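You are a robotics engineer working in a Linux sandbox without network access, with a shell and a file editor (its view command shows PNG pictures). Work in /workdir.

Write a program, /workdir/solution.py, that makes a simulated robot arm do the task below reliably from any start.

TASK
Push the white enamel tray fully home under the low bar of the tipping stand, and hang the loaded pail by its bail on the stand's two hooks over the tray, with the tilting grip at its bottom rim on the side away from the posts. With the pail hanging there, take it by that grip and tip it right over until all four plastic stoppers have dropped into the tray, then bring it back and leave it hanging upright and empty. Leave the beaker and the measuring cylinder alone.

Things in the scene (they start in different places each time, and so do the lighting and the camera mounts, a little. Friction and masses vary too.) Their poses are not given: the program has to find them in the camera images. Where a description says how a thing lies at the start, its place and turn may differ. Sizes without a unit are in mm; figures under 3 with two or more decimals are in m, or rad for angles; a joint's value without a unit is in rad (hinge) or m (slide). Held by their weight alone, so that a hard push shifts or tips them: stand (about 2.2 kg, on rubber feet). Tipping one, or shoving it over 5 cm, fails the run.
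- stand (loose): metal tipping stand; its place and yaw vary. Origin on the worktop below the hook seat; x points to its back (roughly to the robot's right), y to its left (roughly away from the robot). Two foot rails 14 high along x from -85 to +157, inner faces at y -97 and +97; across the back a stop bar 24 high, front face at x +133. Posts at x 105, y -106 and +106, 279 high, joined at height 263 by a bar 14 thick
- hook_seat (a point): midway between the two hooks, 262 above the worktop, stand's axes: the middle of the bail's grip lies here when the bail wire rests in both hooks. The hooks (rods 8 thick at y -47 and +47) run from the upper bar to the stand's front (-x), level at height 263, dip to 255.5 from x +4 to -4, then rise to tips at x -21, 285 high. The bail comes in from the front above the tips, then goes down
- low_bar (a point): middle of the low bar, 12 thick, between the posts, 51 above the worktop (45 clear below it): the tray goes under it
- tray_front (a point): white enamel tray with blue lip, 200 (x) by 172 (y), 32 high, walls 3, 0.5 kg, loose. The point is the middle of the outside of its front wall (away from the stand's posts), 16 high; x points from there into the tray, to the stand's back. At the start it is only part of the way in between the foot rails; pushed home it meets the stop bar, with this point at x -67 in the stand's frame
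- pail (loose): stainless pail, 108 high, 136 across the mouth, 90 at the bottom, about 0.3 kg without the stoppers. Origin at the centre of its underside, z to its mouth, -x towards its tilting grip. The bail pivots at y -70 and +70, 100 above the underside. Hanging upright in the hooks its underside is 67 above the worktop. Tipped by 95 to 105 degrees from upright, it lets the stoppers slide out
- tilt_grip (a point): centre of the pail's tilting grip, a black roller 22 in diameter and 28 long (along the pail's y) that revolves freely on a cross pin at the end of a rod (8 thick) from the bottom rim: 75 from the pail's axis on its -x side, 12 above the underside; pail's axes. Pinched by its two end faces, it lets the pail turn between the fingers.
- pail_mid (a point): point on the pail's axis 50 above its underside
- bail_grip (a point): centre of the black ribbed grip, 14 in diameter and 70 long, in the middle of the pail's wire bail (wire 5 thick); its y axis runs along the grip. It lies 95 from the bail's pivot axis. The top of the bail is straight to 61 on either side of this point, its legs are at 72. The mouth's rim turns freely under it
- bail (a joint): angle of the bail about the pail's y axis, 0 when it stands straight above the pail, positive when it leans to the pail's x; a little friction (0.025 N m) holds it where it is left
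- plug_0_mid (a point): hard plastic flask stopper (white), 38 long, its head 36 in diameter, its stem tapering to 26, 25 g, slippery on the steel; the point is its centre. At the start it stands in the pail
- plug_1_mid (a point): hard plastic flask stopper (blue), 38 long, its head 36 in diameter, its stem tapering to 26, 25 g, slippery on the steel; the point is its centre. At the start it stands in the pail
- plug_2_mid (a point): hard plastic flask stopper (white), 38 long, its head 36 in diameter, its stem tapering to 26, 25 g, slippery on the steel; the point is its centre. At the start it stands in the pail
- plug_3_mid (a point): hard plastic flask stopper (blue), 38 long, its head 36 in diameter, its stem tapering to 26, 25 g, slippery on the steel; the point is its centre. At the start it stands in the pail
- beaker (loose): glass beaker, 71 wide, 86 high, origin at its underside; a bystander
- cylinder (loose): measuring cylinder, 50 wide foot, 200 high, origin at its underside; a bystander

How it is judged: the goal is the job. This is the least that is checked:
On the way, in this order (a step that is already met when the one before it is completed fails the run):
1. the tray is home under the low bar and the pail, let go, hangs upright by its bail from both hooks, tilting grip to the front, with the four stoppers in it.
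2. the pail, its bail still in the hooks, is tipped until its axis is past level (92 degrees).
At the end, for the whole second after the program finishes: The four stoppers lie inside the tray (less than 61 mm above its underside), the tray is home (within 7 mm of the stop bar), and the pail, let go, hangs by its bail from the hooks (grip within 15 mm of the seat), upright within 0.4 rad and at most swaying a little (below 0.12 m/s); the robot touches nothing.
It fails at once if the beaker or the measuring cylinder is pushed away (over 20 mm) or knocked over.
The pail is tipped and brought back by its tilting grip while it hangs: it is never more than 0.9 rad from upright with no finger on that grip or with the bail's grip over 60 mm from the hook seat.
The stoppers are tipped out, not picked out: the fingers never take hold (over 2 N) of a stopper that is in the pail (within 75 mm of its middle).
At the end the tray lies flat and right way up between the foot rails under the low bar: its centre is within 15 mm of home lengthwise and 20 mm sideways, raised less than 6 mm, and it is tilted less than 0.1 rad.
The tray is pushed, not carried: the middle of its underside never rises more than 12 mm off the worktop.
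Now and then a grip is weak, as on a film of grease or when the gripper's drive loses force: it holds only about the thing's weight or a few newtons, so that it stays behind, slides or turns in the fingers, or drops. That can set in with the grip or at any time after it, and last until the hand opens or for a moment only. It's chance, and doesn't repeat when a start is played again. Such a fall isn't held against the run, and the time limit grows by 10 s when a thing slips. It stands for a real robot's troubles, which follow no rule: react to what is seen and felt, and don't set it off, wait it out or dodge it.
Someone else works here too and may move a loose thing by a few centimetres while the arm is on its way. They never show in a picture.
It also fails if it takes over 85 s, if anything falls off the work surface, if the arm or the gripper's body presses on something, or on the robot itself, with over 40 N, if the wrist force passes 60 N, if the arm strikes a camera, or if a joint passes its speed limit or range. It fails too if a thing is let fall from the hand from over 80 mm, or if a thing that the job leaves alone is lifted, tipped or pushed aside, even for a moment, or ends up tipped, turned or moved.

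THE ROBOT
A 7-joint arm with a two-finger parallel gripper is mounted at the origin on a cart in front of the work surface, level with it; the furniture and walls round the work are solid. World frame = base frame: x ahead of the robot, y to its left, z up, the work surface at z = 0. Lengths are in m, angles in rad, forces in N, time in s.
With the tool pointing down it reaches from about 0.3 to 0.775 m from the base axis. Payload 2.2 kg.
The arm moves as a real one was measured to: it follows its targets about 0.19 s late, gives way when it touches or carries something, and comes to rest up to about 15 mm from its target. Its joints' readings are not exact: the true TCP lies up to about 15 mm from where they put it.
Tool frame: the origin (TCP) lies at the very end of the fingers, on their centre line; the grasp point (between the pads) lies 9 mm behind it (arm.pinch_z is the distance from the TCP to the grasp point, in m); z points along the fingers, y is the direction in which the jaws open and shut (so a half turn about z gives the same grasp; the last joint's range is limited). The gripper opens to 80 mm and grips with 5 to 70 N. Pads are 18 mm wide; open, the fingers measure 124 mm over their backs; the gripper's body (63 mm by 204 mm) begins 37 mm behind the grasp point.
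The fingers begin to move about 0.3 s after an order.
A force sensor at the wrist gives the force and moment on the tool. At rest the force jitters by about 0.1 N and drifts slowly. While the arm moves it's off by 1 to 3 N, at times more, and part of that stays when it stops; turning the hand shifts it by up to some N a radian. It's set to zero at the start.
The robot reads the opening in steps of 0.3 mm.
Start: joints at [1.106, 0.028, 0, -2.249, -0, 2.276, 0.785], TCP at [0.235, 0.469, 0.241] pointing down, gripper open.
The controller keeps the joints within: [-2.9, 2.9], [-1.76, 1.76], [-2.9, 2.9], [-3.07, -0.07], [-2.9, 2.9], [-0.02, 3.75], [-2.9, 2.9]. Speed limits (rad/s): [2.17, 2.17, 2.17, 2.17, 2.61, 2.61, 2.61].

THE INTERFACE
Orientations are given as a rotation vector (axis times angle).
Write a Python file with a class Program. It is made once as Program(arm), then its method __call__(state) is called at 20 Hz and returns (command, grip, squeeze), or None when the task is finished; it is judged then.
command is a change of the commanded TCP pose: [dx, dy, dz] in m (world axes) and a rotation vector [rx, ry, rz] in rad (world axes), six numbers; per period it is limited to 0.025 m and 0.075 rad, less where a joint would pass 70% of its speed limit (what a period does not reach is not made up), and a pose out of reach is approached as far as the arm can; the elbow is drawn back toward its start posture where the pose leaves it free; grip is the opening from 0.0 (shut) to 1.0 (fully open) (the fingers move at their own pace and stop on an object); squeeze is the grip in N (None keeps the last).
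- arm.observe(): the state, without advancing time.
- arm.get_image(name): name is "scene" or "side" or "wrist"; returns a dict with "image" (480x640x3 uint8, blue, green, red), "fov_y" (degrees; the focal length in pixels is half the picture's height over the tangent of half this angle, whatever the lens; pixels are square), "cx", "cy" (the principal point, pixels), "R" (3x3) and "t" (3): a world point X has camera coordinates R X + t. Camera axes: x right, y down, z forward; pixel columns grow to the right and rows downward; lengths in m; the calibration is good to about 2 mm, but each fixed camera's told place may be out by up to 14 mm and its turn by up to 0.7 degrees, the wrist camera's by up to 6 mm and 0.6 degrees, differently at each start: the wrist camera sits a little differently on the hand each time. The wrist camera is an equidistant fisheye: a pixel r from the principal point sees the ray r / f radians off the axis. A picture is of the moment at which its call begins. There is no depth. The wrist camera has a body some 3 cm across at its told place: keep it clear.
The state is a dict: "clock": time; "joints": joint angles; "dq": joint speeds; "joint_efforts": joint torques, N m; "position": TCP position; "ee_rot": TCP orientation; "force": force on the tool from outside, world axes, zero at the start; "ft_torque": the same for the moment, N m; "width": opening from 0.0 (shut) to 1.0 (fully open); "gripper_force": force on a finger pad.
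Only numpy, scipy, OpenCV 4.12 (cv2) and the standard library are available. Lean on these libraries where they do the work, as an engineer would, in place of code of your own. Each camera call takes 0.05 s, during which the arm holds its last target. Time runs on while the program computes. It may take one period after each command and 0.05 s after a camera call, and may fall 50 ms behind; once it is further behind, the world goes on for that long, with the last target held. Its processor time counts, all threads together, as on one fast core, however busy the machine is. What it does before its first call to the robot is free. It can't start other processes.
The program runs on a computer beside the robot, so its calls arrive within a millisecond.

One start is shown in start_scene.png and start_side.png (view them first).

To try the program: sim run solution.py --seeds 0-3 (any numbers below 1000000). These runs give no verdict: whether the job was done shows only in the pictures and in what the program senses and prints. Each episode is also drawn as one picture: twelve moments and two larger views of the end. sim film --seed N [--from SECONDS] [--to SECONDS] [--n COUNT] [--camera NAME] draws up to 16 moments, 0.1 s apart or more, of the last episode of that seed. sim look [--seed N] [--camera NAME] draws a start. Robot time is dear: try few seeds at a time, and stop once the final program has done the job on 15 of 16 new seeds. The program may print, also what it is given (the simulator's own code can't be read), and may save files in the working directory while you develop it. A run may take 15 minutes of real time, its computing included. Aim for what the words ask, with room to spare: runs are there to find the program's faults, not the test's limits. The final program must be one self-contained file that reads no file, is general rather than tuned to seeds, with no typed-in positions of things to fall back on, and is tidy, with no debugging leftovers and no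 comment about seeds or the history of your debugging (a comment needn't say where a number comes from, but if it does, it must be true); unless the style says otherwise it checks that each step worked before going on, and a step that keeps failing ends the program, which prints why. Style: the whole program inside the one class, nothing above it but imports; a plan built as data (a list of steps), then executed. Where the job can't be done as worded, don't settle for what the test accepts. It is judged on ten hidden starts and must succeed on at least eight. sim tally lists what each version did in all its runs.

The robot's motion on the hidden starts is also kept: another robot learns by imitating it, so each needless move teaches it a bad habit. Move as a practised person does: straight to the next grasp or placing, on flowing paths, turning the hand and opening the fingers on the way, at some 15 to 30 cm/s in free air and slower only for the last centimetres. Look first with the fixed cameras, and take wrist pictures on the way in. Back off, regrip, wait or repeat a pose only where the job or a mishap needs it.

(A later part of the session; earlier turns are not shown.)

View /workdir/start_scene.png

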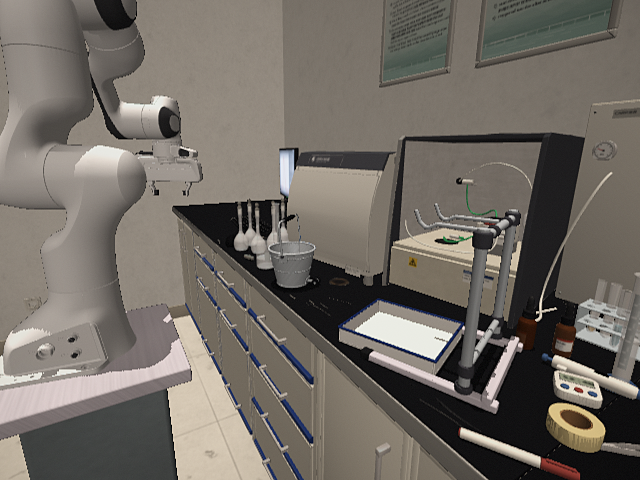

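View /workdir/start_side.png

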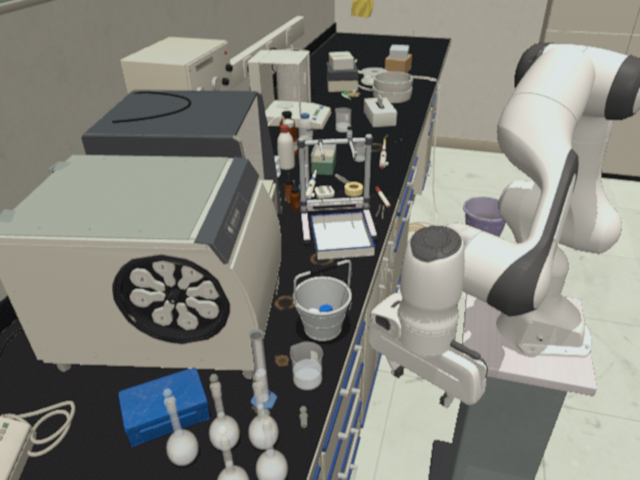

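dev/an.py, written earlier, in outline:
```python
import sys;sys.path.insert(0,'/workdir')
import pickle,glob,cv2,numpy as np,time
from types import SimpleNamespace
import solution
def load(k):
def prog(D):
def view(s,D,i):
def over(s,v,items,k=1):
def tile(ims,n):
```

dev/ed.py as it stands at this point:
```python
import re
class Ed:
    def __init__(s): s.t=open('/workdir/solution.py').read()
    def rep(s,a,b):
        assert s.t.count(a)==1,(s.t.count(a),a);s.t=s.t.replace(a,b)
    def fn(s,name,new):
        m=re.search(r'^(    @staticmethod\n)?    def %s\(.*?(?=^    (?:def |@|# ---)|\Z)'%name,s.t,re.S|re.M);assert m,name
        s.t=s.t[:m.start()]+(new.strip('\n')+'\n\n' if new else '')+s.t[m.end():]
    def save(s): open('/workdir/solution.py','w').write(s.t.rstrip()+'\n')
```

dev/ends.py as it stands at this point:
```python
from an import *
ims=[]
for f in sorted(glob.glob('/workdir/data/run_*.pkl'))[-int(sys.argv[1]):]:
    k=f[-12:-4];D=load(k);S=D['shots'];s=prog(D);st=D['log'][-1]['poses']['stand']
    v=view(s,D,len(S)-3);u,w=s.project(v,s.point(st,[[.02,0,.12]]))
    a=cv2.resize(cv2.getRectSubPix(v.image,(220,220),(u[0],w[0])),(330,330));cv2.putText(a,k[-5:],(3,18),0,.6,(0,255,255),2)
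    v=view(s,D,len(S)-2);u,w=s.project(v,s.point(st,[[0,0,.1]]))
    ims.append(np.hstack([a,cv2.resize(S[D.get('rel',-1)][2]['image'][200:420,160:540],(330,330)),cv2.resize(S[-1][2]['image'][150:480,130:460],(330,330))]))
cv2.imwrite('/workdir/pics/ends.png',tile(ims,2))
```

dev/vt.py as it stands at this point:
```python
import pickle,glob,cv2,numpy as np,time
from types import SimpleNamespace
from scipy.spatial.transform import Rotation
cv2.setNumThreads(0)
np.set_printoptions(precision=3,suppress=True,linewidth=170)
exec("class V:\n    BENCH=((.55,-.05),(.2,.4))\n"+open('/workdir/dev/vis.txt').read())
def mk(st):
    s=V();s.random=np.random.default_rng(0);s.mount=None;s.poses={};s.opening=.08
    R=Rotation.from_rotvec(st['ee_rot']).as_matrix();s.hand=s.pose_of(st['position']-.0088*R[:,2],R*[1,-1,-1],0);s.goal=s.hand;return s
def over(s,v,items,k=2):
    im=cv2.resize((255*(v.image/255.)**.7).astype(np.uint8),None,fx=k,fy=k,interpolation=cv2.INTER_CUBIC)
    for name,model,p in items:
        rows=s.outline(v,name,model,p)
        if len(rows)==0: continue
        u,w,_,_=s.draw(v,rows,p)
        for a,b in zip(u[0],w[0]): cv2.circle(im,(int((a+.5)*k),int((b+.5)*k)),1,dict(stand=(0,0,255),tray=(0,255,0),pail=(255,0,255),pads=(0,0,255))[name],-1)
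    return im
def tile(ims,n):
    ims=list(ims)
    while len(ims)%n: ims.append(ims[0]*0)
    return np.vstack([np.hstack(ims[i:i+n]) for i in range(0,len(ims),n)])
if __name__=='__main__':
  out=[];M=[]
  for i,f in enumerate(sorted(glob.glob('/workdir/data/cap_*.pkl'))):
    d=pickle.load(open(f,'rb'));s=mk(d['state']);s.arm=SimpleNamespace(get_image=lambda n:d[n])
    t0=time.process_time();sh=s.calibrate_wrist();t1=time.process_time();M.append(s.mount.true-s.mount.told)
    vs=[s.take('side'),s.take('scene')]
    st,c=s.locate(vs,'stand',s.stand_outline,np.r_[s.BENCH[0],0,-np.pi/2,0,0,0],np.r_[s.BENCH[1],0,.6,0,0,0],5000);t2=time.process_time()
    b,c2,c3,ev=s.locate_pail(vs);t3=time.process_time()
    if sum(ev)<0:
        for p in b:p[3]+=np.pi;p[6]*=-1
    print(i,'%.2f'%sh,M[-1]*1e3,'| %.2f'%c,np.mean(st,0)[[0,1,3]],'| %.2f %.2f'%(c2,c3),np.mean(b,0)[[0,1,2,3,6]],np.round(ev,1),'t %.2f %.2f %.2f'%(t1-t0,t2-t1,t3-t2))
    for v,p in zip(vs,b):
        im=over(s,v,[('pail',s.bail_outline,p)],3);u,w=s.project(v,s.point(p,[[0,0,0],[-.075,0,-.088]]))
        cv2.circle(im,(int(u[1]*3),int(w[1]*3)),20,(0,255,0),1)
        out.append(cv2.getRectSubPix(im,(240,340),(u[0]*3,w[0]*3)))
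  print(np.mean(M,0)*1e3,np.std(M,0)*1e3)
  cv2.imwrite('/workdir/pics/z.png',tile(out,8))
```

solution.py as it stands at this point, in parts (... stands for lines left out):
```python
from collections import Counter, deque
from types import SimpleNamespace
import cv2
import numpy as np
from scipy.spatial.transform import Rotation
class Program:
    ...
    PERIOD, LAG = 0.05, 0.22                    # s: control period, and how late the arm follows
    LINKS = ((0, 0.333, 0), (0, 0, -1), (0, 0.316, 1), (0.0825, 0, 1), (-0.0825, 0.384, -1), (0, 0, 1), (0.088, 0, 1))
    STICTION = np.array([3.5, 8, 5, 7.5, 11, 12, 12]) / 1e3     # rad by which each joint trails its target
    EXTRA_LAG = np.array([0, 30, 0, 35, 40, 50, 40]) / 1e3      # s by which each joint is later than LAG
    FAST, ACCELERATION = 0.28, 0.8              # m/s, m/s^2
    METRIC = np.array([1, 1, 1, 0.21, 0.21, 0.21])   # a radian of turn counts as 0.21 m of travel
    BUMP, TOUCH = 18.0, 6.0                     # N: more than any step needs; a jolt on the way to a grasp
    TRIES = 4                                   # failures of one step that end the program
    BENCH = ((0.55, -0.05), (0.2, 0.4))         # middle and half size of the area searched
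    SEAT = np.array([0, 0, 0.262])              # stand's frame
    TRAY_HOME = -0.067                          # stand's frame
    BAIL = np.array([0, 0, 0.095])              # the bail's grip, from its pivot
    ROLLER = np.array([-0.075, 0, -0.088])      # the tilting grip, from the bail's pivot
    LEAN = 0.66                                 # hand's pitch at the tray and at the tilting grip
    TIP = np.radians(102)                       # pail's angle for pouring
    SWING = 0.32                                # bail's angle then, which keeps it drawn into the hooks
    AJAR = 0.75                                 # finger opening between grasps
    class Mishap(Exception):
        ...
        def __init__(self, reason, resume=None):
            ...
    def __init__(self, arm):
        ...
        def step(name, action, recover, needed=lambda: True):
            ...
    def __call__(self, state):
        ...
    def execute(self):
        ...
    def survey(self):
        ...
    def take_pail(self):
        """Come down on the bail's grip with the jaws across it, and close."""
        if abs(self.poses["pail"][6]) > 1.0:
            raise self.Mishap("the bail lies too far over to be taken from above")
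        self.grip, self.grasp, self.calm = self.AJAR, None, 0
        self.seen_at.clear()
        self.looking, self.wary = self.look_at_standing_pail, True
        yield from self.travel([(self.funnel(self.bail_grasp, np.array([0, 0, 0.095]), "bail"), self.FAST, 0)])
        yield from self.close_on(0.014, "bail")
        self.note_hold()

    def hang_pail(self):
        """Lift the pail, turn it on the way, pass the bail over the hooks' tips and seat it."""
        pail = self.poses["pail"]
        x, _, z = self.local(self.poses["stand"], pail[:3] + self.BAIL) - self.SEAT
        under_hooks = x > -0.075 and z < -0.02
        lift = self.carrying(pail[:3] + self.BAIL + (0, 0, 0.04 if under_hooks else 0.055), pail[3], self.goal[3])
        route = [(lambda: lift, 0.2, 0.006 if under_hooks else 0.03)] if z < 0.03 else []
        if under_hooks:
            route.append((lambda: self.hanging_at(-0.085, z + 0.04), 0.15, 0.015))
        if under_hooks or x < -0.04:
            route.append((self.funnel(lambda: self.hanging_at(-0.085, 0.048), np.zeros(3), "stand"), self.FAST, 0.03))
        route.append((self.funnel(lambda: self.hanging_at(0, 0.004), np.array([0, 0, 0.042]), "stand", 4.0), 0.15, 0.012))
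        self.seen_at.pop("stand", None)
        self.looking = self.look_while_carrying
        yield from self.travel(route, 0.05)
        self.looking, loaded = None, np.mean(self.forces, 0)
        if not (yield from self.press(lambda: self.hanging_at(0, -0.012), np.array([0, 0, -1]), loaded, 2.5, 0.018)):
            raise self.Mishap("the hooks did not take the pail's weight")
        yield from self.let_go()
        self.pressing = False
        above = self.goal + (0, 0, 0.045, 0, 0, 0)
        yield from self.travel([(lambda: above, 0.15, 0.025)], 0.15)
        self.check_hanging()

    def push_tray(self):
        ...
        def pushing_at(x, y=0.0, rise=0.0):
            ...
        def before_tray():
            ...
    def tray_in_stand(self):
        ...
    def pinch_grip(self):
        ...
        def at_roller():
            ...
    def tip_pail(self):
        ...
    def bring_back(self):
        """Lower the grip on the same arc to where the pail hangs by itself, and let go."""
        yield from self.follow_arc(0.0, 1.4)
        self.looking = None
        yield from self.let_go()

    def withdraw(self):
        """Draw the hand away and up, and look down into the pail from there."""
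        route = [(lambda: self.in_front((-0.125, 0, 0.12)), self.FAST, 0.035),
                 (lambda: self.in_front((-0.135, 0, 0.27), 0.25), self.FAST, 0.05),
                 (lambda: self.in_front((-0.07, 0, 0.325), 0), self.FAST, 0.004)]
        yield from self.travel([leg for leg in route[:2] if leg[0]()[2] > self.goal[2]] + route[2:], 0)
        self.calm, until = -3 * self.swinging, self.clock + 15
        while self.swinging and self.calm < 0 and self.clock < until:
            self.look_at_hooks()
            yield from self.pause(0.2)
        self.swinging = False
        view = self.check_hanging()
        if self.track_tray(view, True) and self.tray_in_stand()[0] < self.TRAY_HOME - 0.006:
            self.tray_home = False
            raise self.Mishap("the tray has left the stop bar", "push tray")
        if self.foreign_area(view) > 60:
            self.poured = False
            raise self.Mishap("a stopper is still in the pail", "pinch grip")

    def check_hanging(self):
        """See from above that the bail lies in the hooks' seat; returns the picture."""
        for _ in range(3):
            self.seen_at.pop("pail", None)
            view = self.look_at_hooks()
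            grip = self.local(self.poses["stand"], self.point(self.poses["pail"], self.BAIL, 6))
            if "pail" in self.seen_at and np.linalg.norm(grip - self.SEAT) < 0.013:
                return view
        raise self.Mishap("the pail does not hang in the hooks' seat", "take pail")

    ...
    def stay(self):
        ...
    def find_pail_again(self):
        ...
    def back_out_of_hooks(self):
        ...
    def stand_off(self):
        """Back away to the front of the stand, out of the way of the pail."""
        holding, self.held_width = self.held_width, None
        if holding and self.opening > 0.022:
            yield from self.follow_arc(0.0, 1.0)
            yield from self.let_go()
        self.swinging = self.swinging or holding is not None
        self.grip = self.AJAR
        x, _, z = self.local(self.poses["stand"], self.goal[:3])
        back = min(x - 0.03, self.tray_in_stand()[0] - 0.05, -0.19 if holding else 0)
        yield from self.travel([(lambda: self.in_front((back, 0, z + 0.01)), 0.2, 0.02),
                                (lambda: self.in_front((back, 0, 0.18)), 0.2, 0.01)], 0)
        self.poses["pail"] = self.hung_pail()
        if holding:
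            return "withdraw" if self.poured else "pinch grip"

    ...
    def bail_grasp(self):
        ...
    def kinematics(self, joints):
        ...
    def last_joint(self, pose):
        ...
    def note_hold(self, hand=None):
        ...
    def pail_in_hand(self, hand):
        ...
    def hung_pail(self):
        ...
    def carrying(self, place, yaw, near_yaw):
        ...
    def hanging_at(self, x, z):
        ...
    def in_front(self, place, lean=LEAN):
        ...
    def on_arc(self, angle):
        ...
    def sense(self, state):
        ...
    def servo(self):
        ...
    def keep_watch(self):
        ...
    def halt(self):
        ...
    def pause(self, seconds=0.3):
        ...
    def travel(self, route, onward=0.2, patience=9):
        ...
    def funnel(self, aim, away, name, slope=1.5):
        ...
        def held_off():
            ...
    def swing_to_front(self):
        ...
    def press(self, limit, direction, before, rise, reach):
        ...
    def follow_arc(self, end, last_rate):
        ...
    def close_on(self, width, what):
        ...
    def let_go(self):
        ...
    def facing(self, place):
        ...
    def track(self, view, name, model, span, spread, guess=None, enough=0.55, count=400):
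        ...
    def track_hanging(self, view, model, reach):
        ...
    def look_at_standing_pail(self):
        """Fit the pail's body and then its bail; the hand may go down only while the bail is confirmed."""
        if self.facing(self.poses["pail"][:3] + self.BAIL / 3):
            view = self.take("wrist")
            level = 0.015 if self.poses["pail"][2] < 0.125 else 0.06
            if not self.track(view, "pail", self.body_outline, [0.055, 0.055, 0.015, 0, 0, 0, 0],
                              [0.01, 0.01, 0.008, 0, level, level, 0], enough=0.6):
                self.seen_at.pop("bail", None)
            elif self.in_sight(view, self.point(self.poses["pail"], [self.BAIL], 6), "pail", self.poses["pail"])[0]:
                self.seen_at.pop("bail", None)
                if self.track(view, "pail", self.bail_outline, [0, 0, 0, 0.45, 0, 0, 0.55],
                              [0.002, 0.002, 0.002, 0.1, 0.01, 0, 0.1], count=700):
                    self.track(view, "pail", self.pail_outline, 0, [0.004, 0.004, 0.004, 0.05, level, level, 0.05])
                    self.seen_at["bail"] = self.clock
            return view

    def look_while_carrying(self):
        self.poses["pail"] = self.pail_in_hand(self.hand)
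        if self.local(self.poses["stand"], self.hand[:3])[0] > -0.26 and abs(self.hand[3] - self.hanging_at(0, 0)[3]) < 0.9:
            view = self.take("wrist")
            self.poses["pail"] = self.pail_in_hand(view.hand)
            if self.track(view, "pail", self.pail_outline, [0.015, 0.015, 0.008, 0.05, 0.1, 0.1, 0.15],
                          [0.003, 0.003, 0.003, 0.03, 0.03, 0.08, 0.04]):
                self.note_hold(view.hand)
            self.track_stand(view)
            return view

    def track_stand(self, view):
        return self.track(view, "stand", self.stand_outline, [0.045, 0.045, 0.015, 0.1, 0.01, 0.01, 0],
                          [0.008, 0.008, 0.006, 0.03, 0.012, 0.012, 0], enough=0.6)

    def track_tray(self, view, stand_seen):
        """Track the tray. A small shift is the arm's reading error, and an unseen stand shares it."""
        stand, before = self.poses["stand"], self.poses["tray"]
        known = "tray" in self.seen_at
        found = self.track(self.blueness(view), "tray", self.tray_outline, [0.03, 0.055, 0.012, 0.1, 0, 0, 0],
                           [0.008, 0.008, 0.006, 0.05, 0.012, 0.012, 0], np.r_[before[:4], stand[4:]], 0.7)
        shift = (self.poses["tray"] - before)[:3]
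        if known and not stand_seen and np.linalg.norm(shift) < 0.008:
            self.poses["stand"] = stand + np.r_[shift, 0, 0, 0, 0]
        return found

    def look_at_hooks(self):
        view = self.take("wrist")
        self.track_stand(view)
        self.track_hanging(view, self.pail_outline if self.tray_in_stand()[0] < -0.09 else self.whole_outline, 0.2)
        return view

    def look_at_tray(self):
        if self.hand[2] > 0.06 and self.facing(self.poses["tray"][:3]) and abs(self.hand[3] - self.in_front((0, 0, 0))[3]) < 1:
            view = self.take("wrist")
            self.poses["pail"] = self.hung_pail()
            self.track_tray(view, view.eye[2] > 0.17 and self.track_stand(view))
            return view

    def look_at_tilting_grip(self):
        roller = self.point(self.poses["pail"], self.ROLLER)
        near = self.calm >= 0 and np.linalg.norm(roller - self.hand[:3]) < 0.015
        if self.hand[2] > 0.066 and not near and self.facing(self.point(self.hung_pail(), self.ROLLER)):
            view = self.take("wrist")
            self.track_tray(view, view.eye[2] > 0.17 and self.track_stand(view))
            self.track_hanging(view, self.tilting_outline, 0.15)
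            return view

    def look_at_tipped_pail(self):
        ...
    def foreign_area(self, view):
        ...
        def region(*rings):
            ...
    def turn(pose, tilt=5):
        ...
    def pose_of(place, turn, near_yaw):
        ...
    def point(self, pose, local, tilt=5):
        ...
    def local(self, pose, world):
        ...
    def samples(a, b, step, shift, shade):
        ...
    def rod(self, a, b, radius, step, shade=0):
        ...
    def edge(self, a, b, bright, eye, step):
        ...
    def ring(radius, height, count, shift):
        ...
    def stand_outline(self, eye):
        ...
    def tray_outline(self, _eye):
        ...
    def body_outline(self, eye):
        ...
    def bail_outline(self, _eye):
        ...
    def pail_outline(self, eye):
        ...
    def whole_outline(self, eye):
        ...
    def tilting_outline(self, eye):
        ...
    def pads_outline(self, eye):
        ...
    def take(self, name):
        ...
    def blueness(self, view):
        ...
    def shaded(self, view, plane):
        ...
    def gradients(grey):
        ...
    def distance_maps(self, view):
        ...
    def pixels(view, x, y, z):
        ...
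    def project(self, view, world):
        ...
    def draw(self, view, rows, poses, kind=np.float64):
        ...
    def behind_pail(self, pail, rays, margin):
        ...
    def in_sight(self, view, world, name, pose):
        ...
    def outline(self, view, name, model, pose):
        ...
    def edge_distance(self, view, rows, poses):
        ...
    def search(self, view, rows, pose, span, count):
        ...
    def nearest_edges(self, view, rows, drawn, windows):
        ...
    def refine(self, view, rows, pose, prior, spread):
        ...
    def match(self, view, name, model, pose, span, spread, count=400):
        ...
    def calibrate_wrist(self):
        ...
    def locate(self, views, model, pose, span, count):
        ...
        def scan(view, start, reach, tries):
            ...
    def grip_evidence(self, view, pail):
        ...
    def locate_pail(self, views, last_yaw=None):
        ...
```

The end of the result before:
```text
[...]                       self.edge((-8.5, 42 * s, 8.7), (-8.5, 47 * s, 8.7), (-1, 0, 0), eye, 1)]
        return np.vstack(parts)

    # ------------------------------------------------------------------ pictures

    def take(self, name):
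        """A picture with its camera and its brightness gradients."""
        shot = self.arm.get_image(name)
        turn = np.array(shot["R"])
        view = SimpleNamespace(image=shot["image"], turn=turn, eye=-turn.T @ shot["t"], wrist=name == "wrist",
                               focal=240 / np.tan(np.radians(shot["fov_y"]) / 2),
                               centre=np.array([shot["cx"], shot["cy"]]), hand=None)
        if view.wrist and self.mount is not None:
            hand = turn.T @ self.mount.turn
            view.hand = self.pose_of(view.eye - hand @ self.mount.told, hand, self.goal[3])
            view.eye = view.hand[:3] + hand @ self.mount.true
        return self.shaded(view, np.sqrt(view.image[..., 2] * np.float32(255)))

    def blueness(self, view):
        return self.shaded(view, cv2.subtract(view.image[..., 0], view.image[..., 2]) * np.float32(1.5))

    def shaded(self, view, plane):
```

```bash
cd /workdir/dev && cat > mv.py <<'E'
from an import *
ims=[]
for f in sorted(glob.glob('/workdir/data/run_*.pkl'))[-int(sys.argv[1]):]:
    k=f[-12:-4];D=load(k);S=D['shots'];s=prog(D);L=D['log']
    a=[x for x in S if x[0]=='scene'];print(k,'stand0',fmt(L[0]['poses']['stand']),'| end',fmt(L[-1]['poses']['stand']))
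    print('   tray0',s.local(L[0]['poses']['stand'],L[0]['poses']['tray'][:3])*1e3,'pail0',fmt(L[0]['poses']['pail']),'|',fmt([l for l in L if l['phase']=='take pail'][-1]['poses']['pail']))
    for x in D['fits']:
        if x['name']=='stand' and x['phase']=='hang pail':print('    %.2f %s %.2f %s'%(x['t'],'S' if np.any(x['span']) else ' ',x['share'],fmt(x['pose'])),len(s.outline(view(s,D,x['shot']),'stand',s.stand_outline,x['pose'])))
    im=cv2.addWeighted(a[0][2]['image'],.5,a[-1][2]['image'],.5,0);cv2.putText(im,k,(5,22),0,.7,(0,255,255),2);ims.append(im)
cv2.imwrite('/workdir/pics/z.png',tile(ims,3))
E
python3 mv.py 6
```

View /workdir/pics/z.png

```text
22327135 stand0  570.4 -266.3    0.0 |  -73.2    0.0    0.0    0.0 | end  570.4 -279.7   10.0 |  -73.0   -0.7   -1.7    0.0
   tray0 [-151.6   -0.8    0. ] pail0  488.2  138.3   99.2 |   72.2    0.0   -0.0  -11.5 |  497.8  140.8  105.7 |   70.8   -1.3    0.8   -8.2
    6.99 S 0.75  573.9 -274.2   12.6 |  -72.4   -0.1   -0.0    0.0 66
    7.29   0.80  570.6 -272.1   20.0 |  -72.4   -0.2   -0.4    0.0 68
    7.29 S 0.67  563.4 -251.0   24.0 |  -72.6    0.4   -0.2    0.0 76
    7.59   0.88  570.6 -274.5   12.5 |  -72.7   -0.4   -0.2    0.0 70
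    7.89   0.85  570.6 -277.6    7.3 |  -72.9   -0.7   -1.4    0.0 120
    8.19   0.81  569.4 -277.3    6.8 |  -72.9   -0.7   -1.2    0.0 142
    8.49   0.73  568.2 -277.2    6.3 |  -73.0   -0.8   -1.2    0.0 158
    8.49 S 0.74  568.1 -277.3    6.3 |  -73.0   -0.8   -1.2    0.0 158
    8.79   0.81  567.3 -277.4    5.7 |  -73.0   -0.9   -1.2    0.0 156
    10.04   0.84  568.0 -276.3    5.2 |  -73.0   -0.9   -1.2    0.0 124
22362599 stand0  594.6 -293.9    0.0 |  -81.3    0.0    0.0    0.0 | end  595.4 -329.9   10.6 |  -81.5   -0.8   -1.8    0.0
   tray0 [-135.2    0.8    0. ] pail0  498.3   96.5  100.2 |  160.4   -0.0    0.0    0.0 |  508.7   74.2  105.1 |  163.0    0.1    1.4    0.7
    7.10 S 0.00  594.6 -293.9    0.0 |  -81.3    0.0    0.0    0.0 17
    7.40 S 0.00  594.6 -293.9    0.0 |  -81.3    0.0    0.0    0.0 37
    7.70 S 0.65  592.1 -339.1   -1.2 |  -81.5    0.3   -0.2    0.0 51
    8.00   0.56  597.8 -330.5    7.3 |  -81.9    0.8   -0.4    0.0 115
    8.00 S 0.67  597.4 -325.9   12.9 |  -81.6   -0.4   -0.7    0.0 112
    8.30   0.85  596.0 -329.1    8.7 |  -81.4   -0.5   -1.9    0.0 148
    8.60   0.79  594.3 -328.0    8.1 |  -81.4   -0.6   -1.6    0.0 168
    8.60 S 0.79  594.3 -328.0    8.1 |  -81.4   -0.6   -1.6    0.0 168
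    8.90   0.77  593.0 -328.3    7.4 |  -81.4   -0.7   -1.6    0.0 174
    8.90 S 0.77  593.0 -328.3    7.4 |  -81.4   -0.7   -1.6    0.0 174
    10.25   0.78  593.4 -327.4    7.0 |  -81.3   -0.7   -1.7    0.0 152
    10.25 S 0.79  593.4 -327.4    7.0 |  -81.3   -0.7   -1.7    0.0 152
22372934 stand0  559.7 -257.5    0.0 |  -76.9    0.0    0.0    0.0 | end  558.0 -278.4   10.2 |  -77.8   -0.1   -1.9    0.0
   tray0 [-130.9    2.4    0. ] pail0  449.3  136.1  101.6 |  308.3   -0.0   -0.0   22.9 |  457.0  125.2  103.7 |  309.7   -0.4   -1.2   21.6
    6.17 S 0.63  561.0 -256.9   13.2 |  -75.8   -0.3   -0.2    0.0 68
    6.47   0.69  558.4 -258.7   13.1 |  -75.3   -0.4   -0.3    0.0 78
    6.47 S 0.67  558.1 -258.1   14.2 |  -75.2   -0.5   -0.2    0.0 78
    6.78   0.36  557.0 -263.9   12.3 |  -75.9   -0.7   -0.1    0.0 114
    6.78 S 0.56  561.6 -276.9   -1.5 |  -78.3   -0.1   -0.8    0.0 118
    7.08   0.40  555.8 -265.2   11.5 |  -76.2   -0.4    0.5    0.0 132
    7.08 S 0.80  559.3 -279.3    8.4 |  -77.6   -0.3   -1.9    0.0 132
    7.38   0.81  558.0 -279.0    7.3 |  -77.7   -0.4   -1.7    0.0 146
    7.67   0.72  556.9 -279.4    6.3 |  -77.8   -0.5   -1.8    0.0 156
    7.67 S 0.73  556.9 -279.5    6.3 |  -77.8   -0.5   -1.8    0.0 156
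    7.97   0.78  556.1 -279.2    5.8 |  -77.7   -0.6   -1.7    0.0 164
    7.97 S 0.78  556.1 -279.2    5.8 |  -77.7   -0.6   -1.7    0.0 164
    9.22   0.86  556.7 -278.1    5.5 |  -77.7   -0.5   -1.7    0.0 120
22399898 stand0  579.5 -252.6    0.0 |  -79.6    0.0    0.0    0.0 | end  585.6 -260.9    9.7 |  -78.3   -0.1   -1.8    0.0
   tray0 [-149.9   -1.8    0. ] pail0  498.0  121.7  100.8 |  208.1   -0.0    0.0   -5.7 |  505.6  105.5  106.3 |  208.5    1.6    0.6   -5.7
    5.88 S 0.00  579.5 -252.6    0.0 |  -79.6    0.0    0.0    0.0 19
    6.18 S 0.00  579.5 -252.6    0.0 |  -79.6    0.0    0.0    0.0 31
    6.48 S 0.72  579.0 -269.1   12.5 |  -78.5   -0.0   -0.1    0.0 55
    6.78   0.77  576.7 -271.3   12.2 |  -78.7   -0.5   -0.5    0.0 94
    6.78 S 0.73  576.7 -271.3   12.1 |  -78.7   -0.5   -0.5    0.0 94
    7.08   0.81  575.2 -273.8    7.6 |  -78.7   -0.6   -1.6    0.0 132
    7.38   0.86  573.8 -274.5    6.9 |  -78.8   -0.7   -1.6    0.0 154
    7.68   0.87  572.4 -275.0    6.0 |  -78.8   -0.8   -1.8    0.0 164
    7.98   0.83  572.0 -274.6    5.6 |  -78.7   -0.9   -1.8    0.0 156
    9.08   0.80  572.6 -273.6    5.6 |  -78.7   -0.9   -1.7    0.0 120
    9.08 S 0.80  572.6 -273.6    5.6 |  -78.7   -0.9   -1.7    0.0 120
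22720973 stand0  597.2 -249.5    0.0 |  -70.5    0.0    0.0    0.0 | end  598.8 -235.0    9.9 |  -69.0    0.0   -1.7    0.0
   tray0 [-130.8   -7.2    0. ] pail0  459.3   84.2  100.6 |  276.3   -0.0   -0.0   -0.0 |  466.2   92.1  106.1 |  269.3    0.9   -1.1   -3.1
    5.38 S 0.00  597.2 -249.5    0.0 |  -70.5    0.0    0.0    0.0 38
    5.68 S 0.91  591.6 -247.7   13.4 |  -69.3   -0.1   -0.3    0.0 68
    5.98   0.77  589.5 -249.1   12.4 |  -69.6   -0.4   -0.6    0.0 106
    5.98 S 0.76  589.5 -249.1   12.5 |  -69.6   -0.4   -0.6    0.0 106
    6.28   0.80  588.8 -252.0    7.9 |  -69.6   -0.6   -1.8    0.0 138
    6.58   0.78  587.7 -252.9    6.7 |  -69.7   -0.7   -2.0    0.0 160
    6.58 S 0.78  587.7 -252.9    6.7 |  -69.7   -0.7   -2.0    0.0 160
    6.88   0.76  586.7 -252.6    6.1 |  -69.7   -0.8   -1.9    0.0 164
    6.88 S 0.77  586.6 -252.6    6.1 |  -69.7   -0.8   -1.9    0.0 164
    8.13   0.84  587.2 -251.3    5.7 |  -69.6   -0.8   -2.0    0.0 128
22776194 stand0  579.2 -251.8    0.0 |  -81.6    0.0    0.0    0.0 | end  582.0 -291.6    7.8 |  -81.0    0.3   -1.8    0.0
   tray0 [-124.3    1.6    0. ] pail0  494.5  100.2  100.9 |  220.1   -0.0    0.0   11.5 |  501.1   65.0  105.9 |  220.4    1.5    0.4   13.3
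    5.91 S 0.00  579.2 -251.8    0.0 |  -81.6    0.0    0.0    0.0 19
    6.21 S 0.00  579.2 -251.8    0.0 |  -81.6    0.0    0.0    0.0 36
    6.51 S 0.77  580.8 -301.1   14.3 |  -81.2    0.2   -0.1    0.0 64
    6.81   0.80  578.5 -301.4   14.5 |  -81.5    0.3   -0.0    0.0 92
    6.81 S 0.79  578.4 -301.3   14.7 |  -81.5    0.3   -0.0    0.0 92
    7.11   0.82  577.0 -305.6    9.0 |  -81.6    0.1   -1.9    0.0 132
    7.41   0.88  575.6 -305.4    7.5 |  -81.6    0.1   -1.9    0.0 154
    7.71   0.77  574.2 -305.8    6.6 |  -81.6   -0.1   -1.9    0.0 164
    7.71 S 0.75  574.2 -305.8    6.6 |  -81.6   -0.1   -2.0    0.0 164
    8.01   0.82  573.2 -305.2    5.9 |  -81.6   -0.2   -1.8    0.0 166
    9.56   0.91  574.1 -304.3    5.5 |  -81.4   -0.0   -1.9    0.0 122
```

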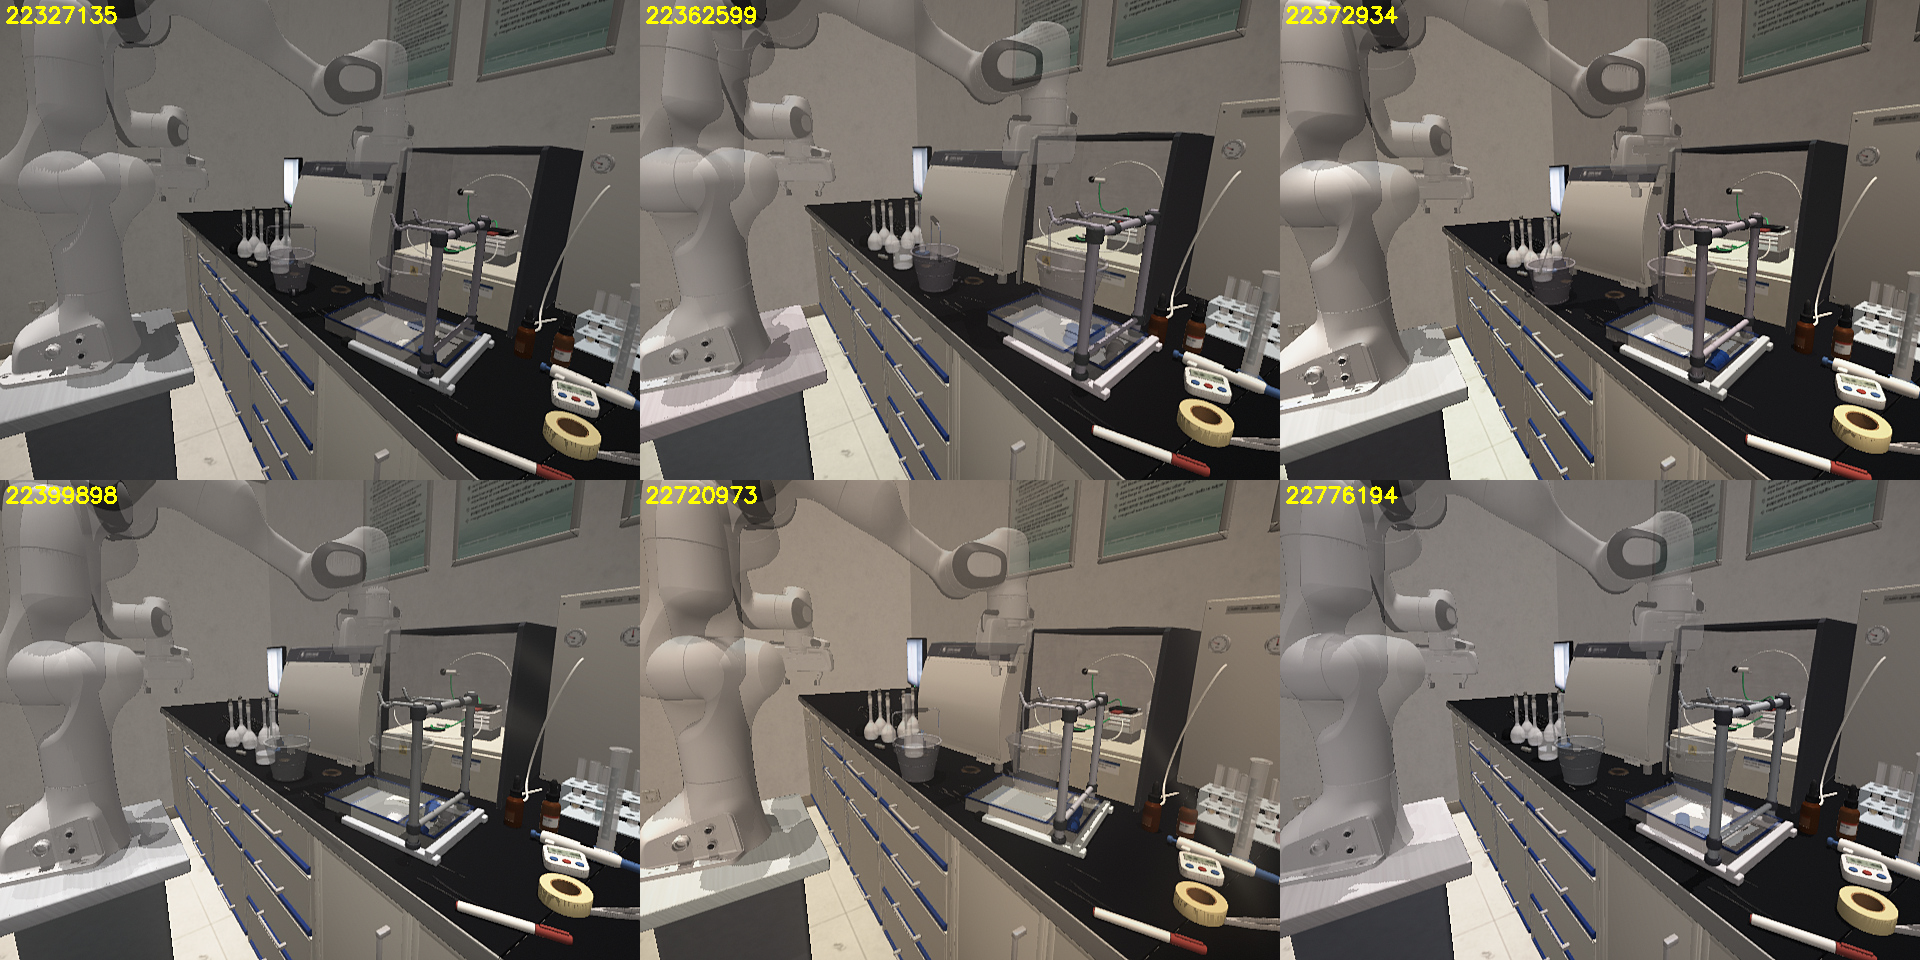

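```bash
cd /workdir/dev && cp ../solution.py v5.txt && cat > p6.py <<'E'
from ed import Ed
e=Ed()
e.fn('track_stand','''
    def track_stand(self, view):
        """Track the stand; the tray between its rails is taken along."""
        place = self.tray_in_stand()
        found = self.track(view, "stand", self.stand_outline, [0.06, 0.07, 0.015, 0.1, 0.01, 0.01, 0],
                           [0.008, 0.008, 0.006, 0.03, 0.012, 0.012, 0], enough=0.6, count=900)
        self.poses["tray"] = np.r_[self.point(self.poses["stand"], place), self.poses["tray"][3:]]
        return found
''')
e.fn('track_tray','''
    def track_tray(self, view, shared):
        """Track the tray. A shift below `shared` is the arm's reading error, which the stand and pail share."""
        before, known = self.poses["tray"], "tray" in self.seen_at
        found = self.track(self.blueness(view), "tray", self.tray_outline, [0.03, 0.055, 0.012, 0.1, 0, 0, 0],
                           [0.008, 0.008, 0.006, 0.05, 0.012, 0.012, 0], np.r_[before[:4], self.poses["stand"][4:]], 0.7)
        shift = np.r_[(self.poses["tray"] - before)[:3], 0, 0, 0, 0]
        if known and np.linalg.norm(shift) < shared:
            self.poses["stand"], self.poses["pail"] = self.poses["stand"] + shift, self.poses["pail"] + shift
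        return found

    def track_stand_and_tray(self, view):
        """From low in front only the tray is in sight."""
        self.track_tray(view, 0 if view.eye[2] > 0.17 and self.track_stand(view) else 0.008)
''')
e.fn('look_at_hooks','''
    def look_at_hooks(self):
        view = self.take("wrist")
        if self.tray_home:
            self.track_tray(view, 0.035)
        self.track_stand(view)
        self.track_hanging(view, self.whole_outline if self.tray_home else self.pail_outline, 0.2)
        return view
''')
e.rep('''            self.poses["pail"] = self.hung_pail()
            self.track_tray(view, view.eye[2] > 0.17 and self.track_stand(view))
''','''            self.poses["pail"] = self.hung_pail()
            self.track_stand_and_tray(view)
''')
e.rep('''            self.track_tray(view, view.eye[2] > 0.17 and self.track_stand(view))
''','''            self.track_stand_and_tray(view)
''')
e.rep('self.track_tray(view, True) and','self.track_tray(view, 0) and')
e.rep('''            self.track_stand(view)
            return view

    def track_stand(''','''            self.seen_at.pop("hooks", None)
            if self.track_stand(view) and len(self.outline(view, "stand", self.stand_outline, self.poses["stand"])) > 100:
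                self.seen_at["hooks"] = self.clock
            return view

    def track_stand(''')
e.rep('''    def look_while_carrying(self):
''','''    def look_while_carrying(self):
        """Fit the pail in the hand and the stand; the hand may go down only while most of the stand is confirmed."""
''')
e.rep('np.array([0, 0, 0.042]), "stand", 4.0)','np.array([0, 0, 0.042]), "hooks", 4.0)')
e.rep('''        self.seen_at.pop("stand", None)
        self.looking = self.look_while''','''        self.seen_at.clear()
        self.looking = self.look_while''')
e.rep('''            grip = self.local(self.poses["stand"], self.point(self.poses["pail"], self.BAIL, 6))
            if "pail" in self.seen_at and np.linalg.norm(grip - self.SEAT) < 0.013:
''','''            off_seat = self.local(self.poses["stand"], self.point(self.poses["pail"], self.BAIL, 6)) - self.SEAT
            if "pail" in self.seen_at and np.linalg.norm(off_seat * (1, 1, 0.5)) < 0.013:   # depth is seen less well
''')
e.rep('''        self.looking = None
        yield from self.let_go()

    def withdraw''','''        self.looking, self.poses["pail"] = None, self.hung_pail()
        yield from self.let_go()

    def withdraw''')
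e.rep('''self.body_outline, [0.055, 0.055, 0.015, 0, 0, 0, 0],
                              [0.01, 0.01, 0.008, 0, level, level, 0], enough=0.6):''','''self.body_outline, [0.075, 0.075, 0.015, 0, 0, 0, 0],
                              [0.01, 0.01, 0.008, 0, level, level, 0], enough=0.6, count=700):''')
e.save()
E
python3 p6.py; sed -n 132,150p ../solution.py
cat > wd.py <<'E'
from an import *
import copy
for f in sorted(glob.glob('/workdir/data/run_*.pkl'))[-int(sys.argv[1]):]:
    k=f[-12:-4];D=load(k);s=prog(D)
    F=[x for x in D['fits'] if x['phase']=='withdraw'];x=F[0]
    s.poses=copy.deepcopy(x['poses']);s.poses['pail']=s.hung_pail();s.opening=x['opening'];s.tray_home=True;s.clock=0;s.goal=x['hand'].copy();s.seen_at={'tray':0,'stand':0}
    s.arm.get_image=lambda n:D['shots'][x['shot']][2]
    m=s.match
    def mm(*a):
        t=time.process_time();r=m(*a);print('     ',a[1],'%.2f'%r[1],fmt(r[0]),'%.0fms'%((time.process_time()-t)*1e3));return r
    s.match=mm
    v=s.look_at_hooks();s.track_tray(v,0)
    print(k,(s.local(s.poses['stand'],s.point(s.poses['pail'],s.BAIL,6))-s.SEAT)*1e3,s.tray_in_stand()*1e3,s.foreign_area(v))
E
python3 wd.py 6
```

```text
    def hang_pail(self):
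        """Lift the pail, turn it on the way, pass the bail over the hooks' tips and seat it."""
        pail = self.poses["pail"]
        x, _, z = self.local(self.poses["stand"], pail[:3] + self.BAIL) - self.SEAT
        under_hooks = x > -0.075 and z < -0.02
        lift = self.carrying(pail[:3] + self.BAIL + (0, 0, 0.04 if under_hooks else 0.055), pail[3], self.goal[3])
        route = [(lambda: lift, 0.2, 0.006 if under_hooks else 0.03)] if z < 0.03 else []
        if under_hooks:
            route.append((lambda: self.hanging_at(-0.085, z + 0.04), 0.15, 0.015))
        if under_hooks or x < -0.04:
            route.append((self.funnel(lambda: self.hanging_at(-0.085, 0.048), np.zeros(3), "stand"), self.FAST, 0.03))
        route.append((self.funnel(lambda: self.hanging_at(0, 0.004), np.array([0, 0, 0.042]), "hooks", 4.0), 0.15, 0.012))
        self.seen_at.clear()
        self.looking = self.look_while_carrying
        yield from self.travel(route, 0.05)
        self.looking, loaded = None, np.mean(self.forces, 0)
        if not (yield from self.press(lambda: self.hanging_at(0, -0.012), np.array([0, 0, -1]), loaded, 2.5, 0.018)):
            raise self.Mishap("the hooks did not take the pail's weight")
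        yield from self.let_go()
      tray 0.00  560.6 -199.3    6.0 |  -73.1   -0.4   -1.5    0.0 15ms
      tray 0.82  554.9 -213.7    7.8 |  -73.5   -0.4   -1.5    0.0 40ms
      stand 0.71  570.6 -279.5   10.4 |  -72.9   -0.7   -1.7    0.0 21ms
      stand 0.75  570.6 -279.9    9.6 |  -73.0   -0.7   -2.0    0.0 57ms
      pail 0.73  572.3 -276.3  178.3 |  -72.7   -0.6   -2.1   -6.0 35ms
      tray 0.99  555.2 -214.3    6.7 |  -73.6   -0.7   -2.0    0.0 12ms
22327135 [-3.5  0.2  1.5] [-67.3   4.4  -0.5] 0
      tray 0.43  589.1 -250.3    7.1 |  -81.4   -0.2   -1.7    0.0 12ms
      tray 0.78  591.0 -263.2    7.5 |  -81.3   -0.3   -1.7    0.0 34ms
      stand 0.65  595.5 -329.7   11.0 |  -81.5   -0.7   -1.9    0.0 23ms
      stand 0.74  595.4 -329.8   11.0 |  -81.5   -0.7   -1.9    0.0 49ms
      pail 0.65  597.2 -326.5  177.6 |  -81.3   -0.4   -2.8  -10.2 34ms
      tray 0.93  591.0 -263.3    7.4 |  -81.4   -0.7   -1.9    0.0 13ms
22362599 [-11.3  -0.4  -1.5] [-66.5   5.5  -1.4] 0
      tray 0.44  545.6 -200.7    6.0 |  -78.2    0.2   -1.7    0.0 17ms
      tray 0.86  548.0 -212.2    6.1 |  -78.1    0.1   -1.8    0.0 33ms
      stand 0.79  558.3 -278.7    9.7 |  -77.8   -0.2   -2.0    0.0 14ms
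      stand 0.80  558.3 -278.7    9.4 |  -77.8   -0.2   -2.0    0.0 33ms
      pail 0.81  557.3 -278.1  177.6 |  -77.8    0.0   -0.9   -6.4 23ms
      tray 0.95  548.0 -212.3    6.2 |  -78.2   -0.2   -2.0    0.0 8ms
22372934 [-2.1 -1.8  0.6] [-67.1   3.9  -1.1] 0
      tray 0.44  567.7 -196.3    6.4 |  -78.8   -0.1   -1.8    0.0 13ms
      tray 0.89  570.2 -209.3    7.7 |  -78.7   -0.2   -1.7    0.0 43ms
      stand 0.77  577.6 -275.8   10.3 |  -78.8   -0.2   -2.1    0.0 21ms
      stand 0.79  577.6 -275.7   10.3 |  -78.8   -0.2   -2.2    0.0 55ms
      pail 0.77  579.1 -272.5  178.4 |  -78.6   -0.3   -2.7   -6.4 37ms
      tray 0.99  570.3 -209.8    6.7 |  -78.8   -0.2   -2.1    0.0 14ms
22399898 [-3.9  1.6  0.8] [-66.3   5.7  -1.1] 0
      tray 0.42  566.3 -175.7    6.4 |  -69.9    0.1   -1.7    0.0 14ms
      tray 0.88  570.3 -186.5    6.9 |  -69.9    0.0   -1.7    0.0 37ms
      stand 0.71  590.9 -250.1   10.6 |  -69.9   -0.0   -1.9    0.0 21ms
      stand 0.72  590.8 -250.4    9.7 |  -69.9   -0.2   -1.9    0.0 55ms
      pail 0.80  591.6 -246.2  178.1 |  -69.6   -0.3   -3.0   -5.5 44ms
      tray 0.96  570.4 -186.7    6.5 |  -69.9   -0.1   -1.9    0.0 16ms
22720973 [-3.6  2.3  0.4] [-66.7   2.6  -1.8] 0
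      tray 0.47  569.3 -225.7    5.8 |  -81.7    0.3   -1.8    0.0 11ms
      tray 0.89  570.8 -236.3    6.3 |  -81.6    0.3   -1.8    0.0 30ms
      stand 0.73  574.4 -303.5    8.4 |  -81.6   -0.2   -1.8    0.0 19ms
      stand 0.71  574.3 -303.3    8.8 |  -81.6   -0.2   -1.7    0.0 46ms
      pail 0.75  575.8 -297.8  176.9 |  -81.8   -0.1   -4.8   -3.2 31ms
      tray 0.97  570.8 -236.2    6.4 |  -81.8   -0.2   -1.8    0.0 13ms
22776194 [-2.3  1.8  1.6] [-67.1   6.3   0.2] 0
```

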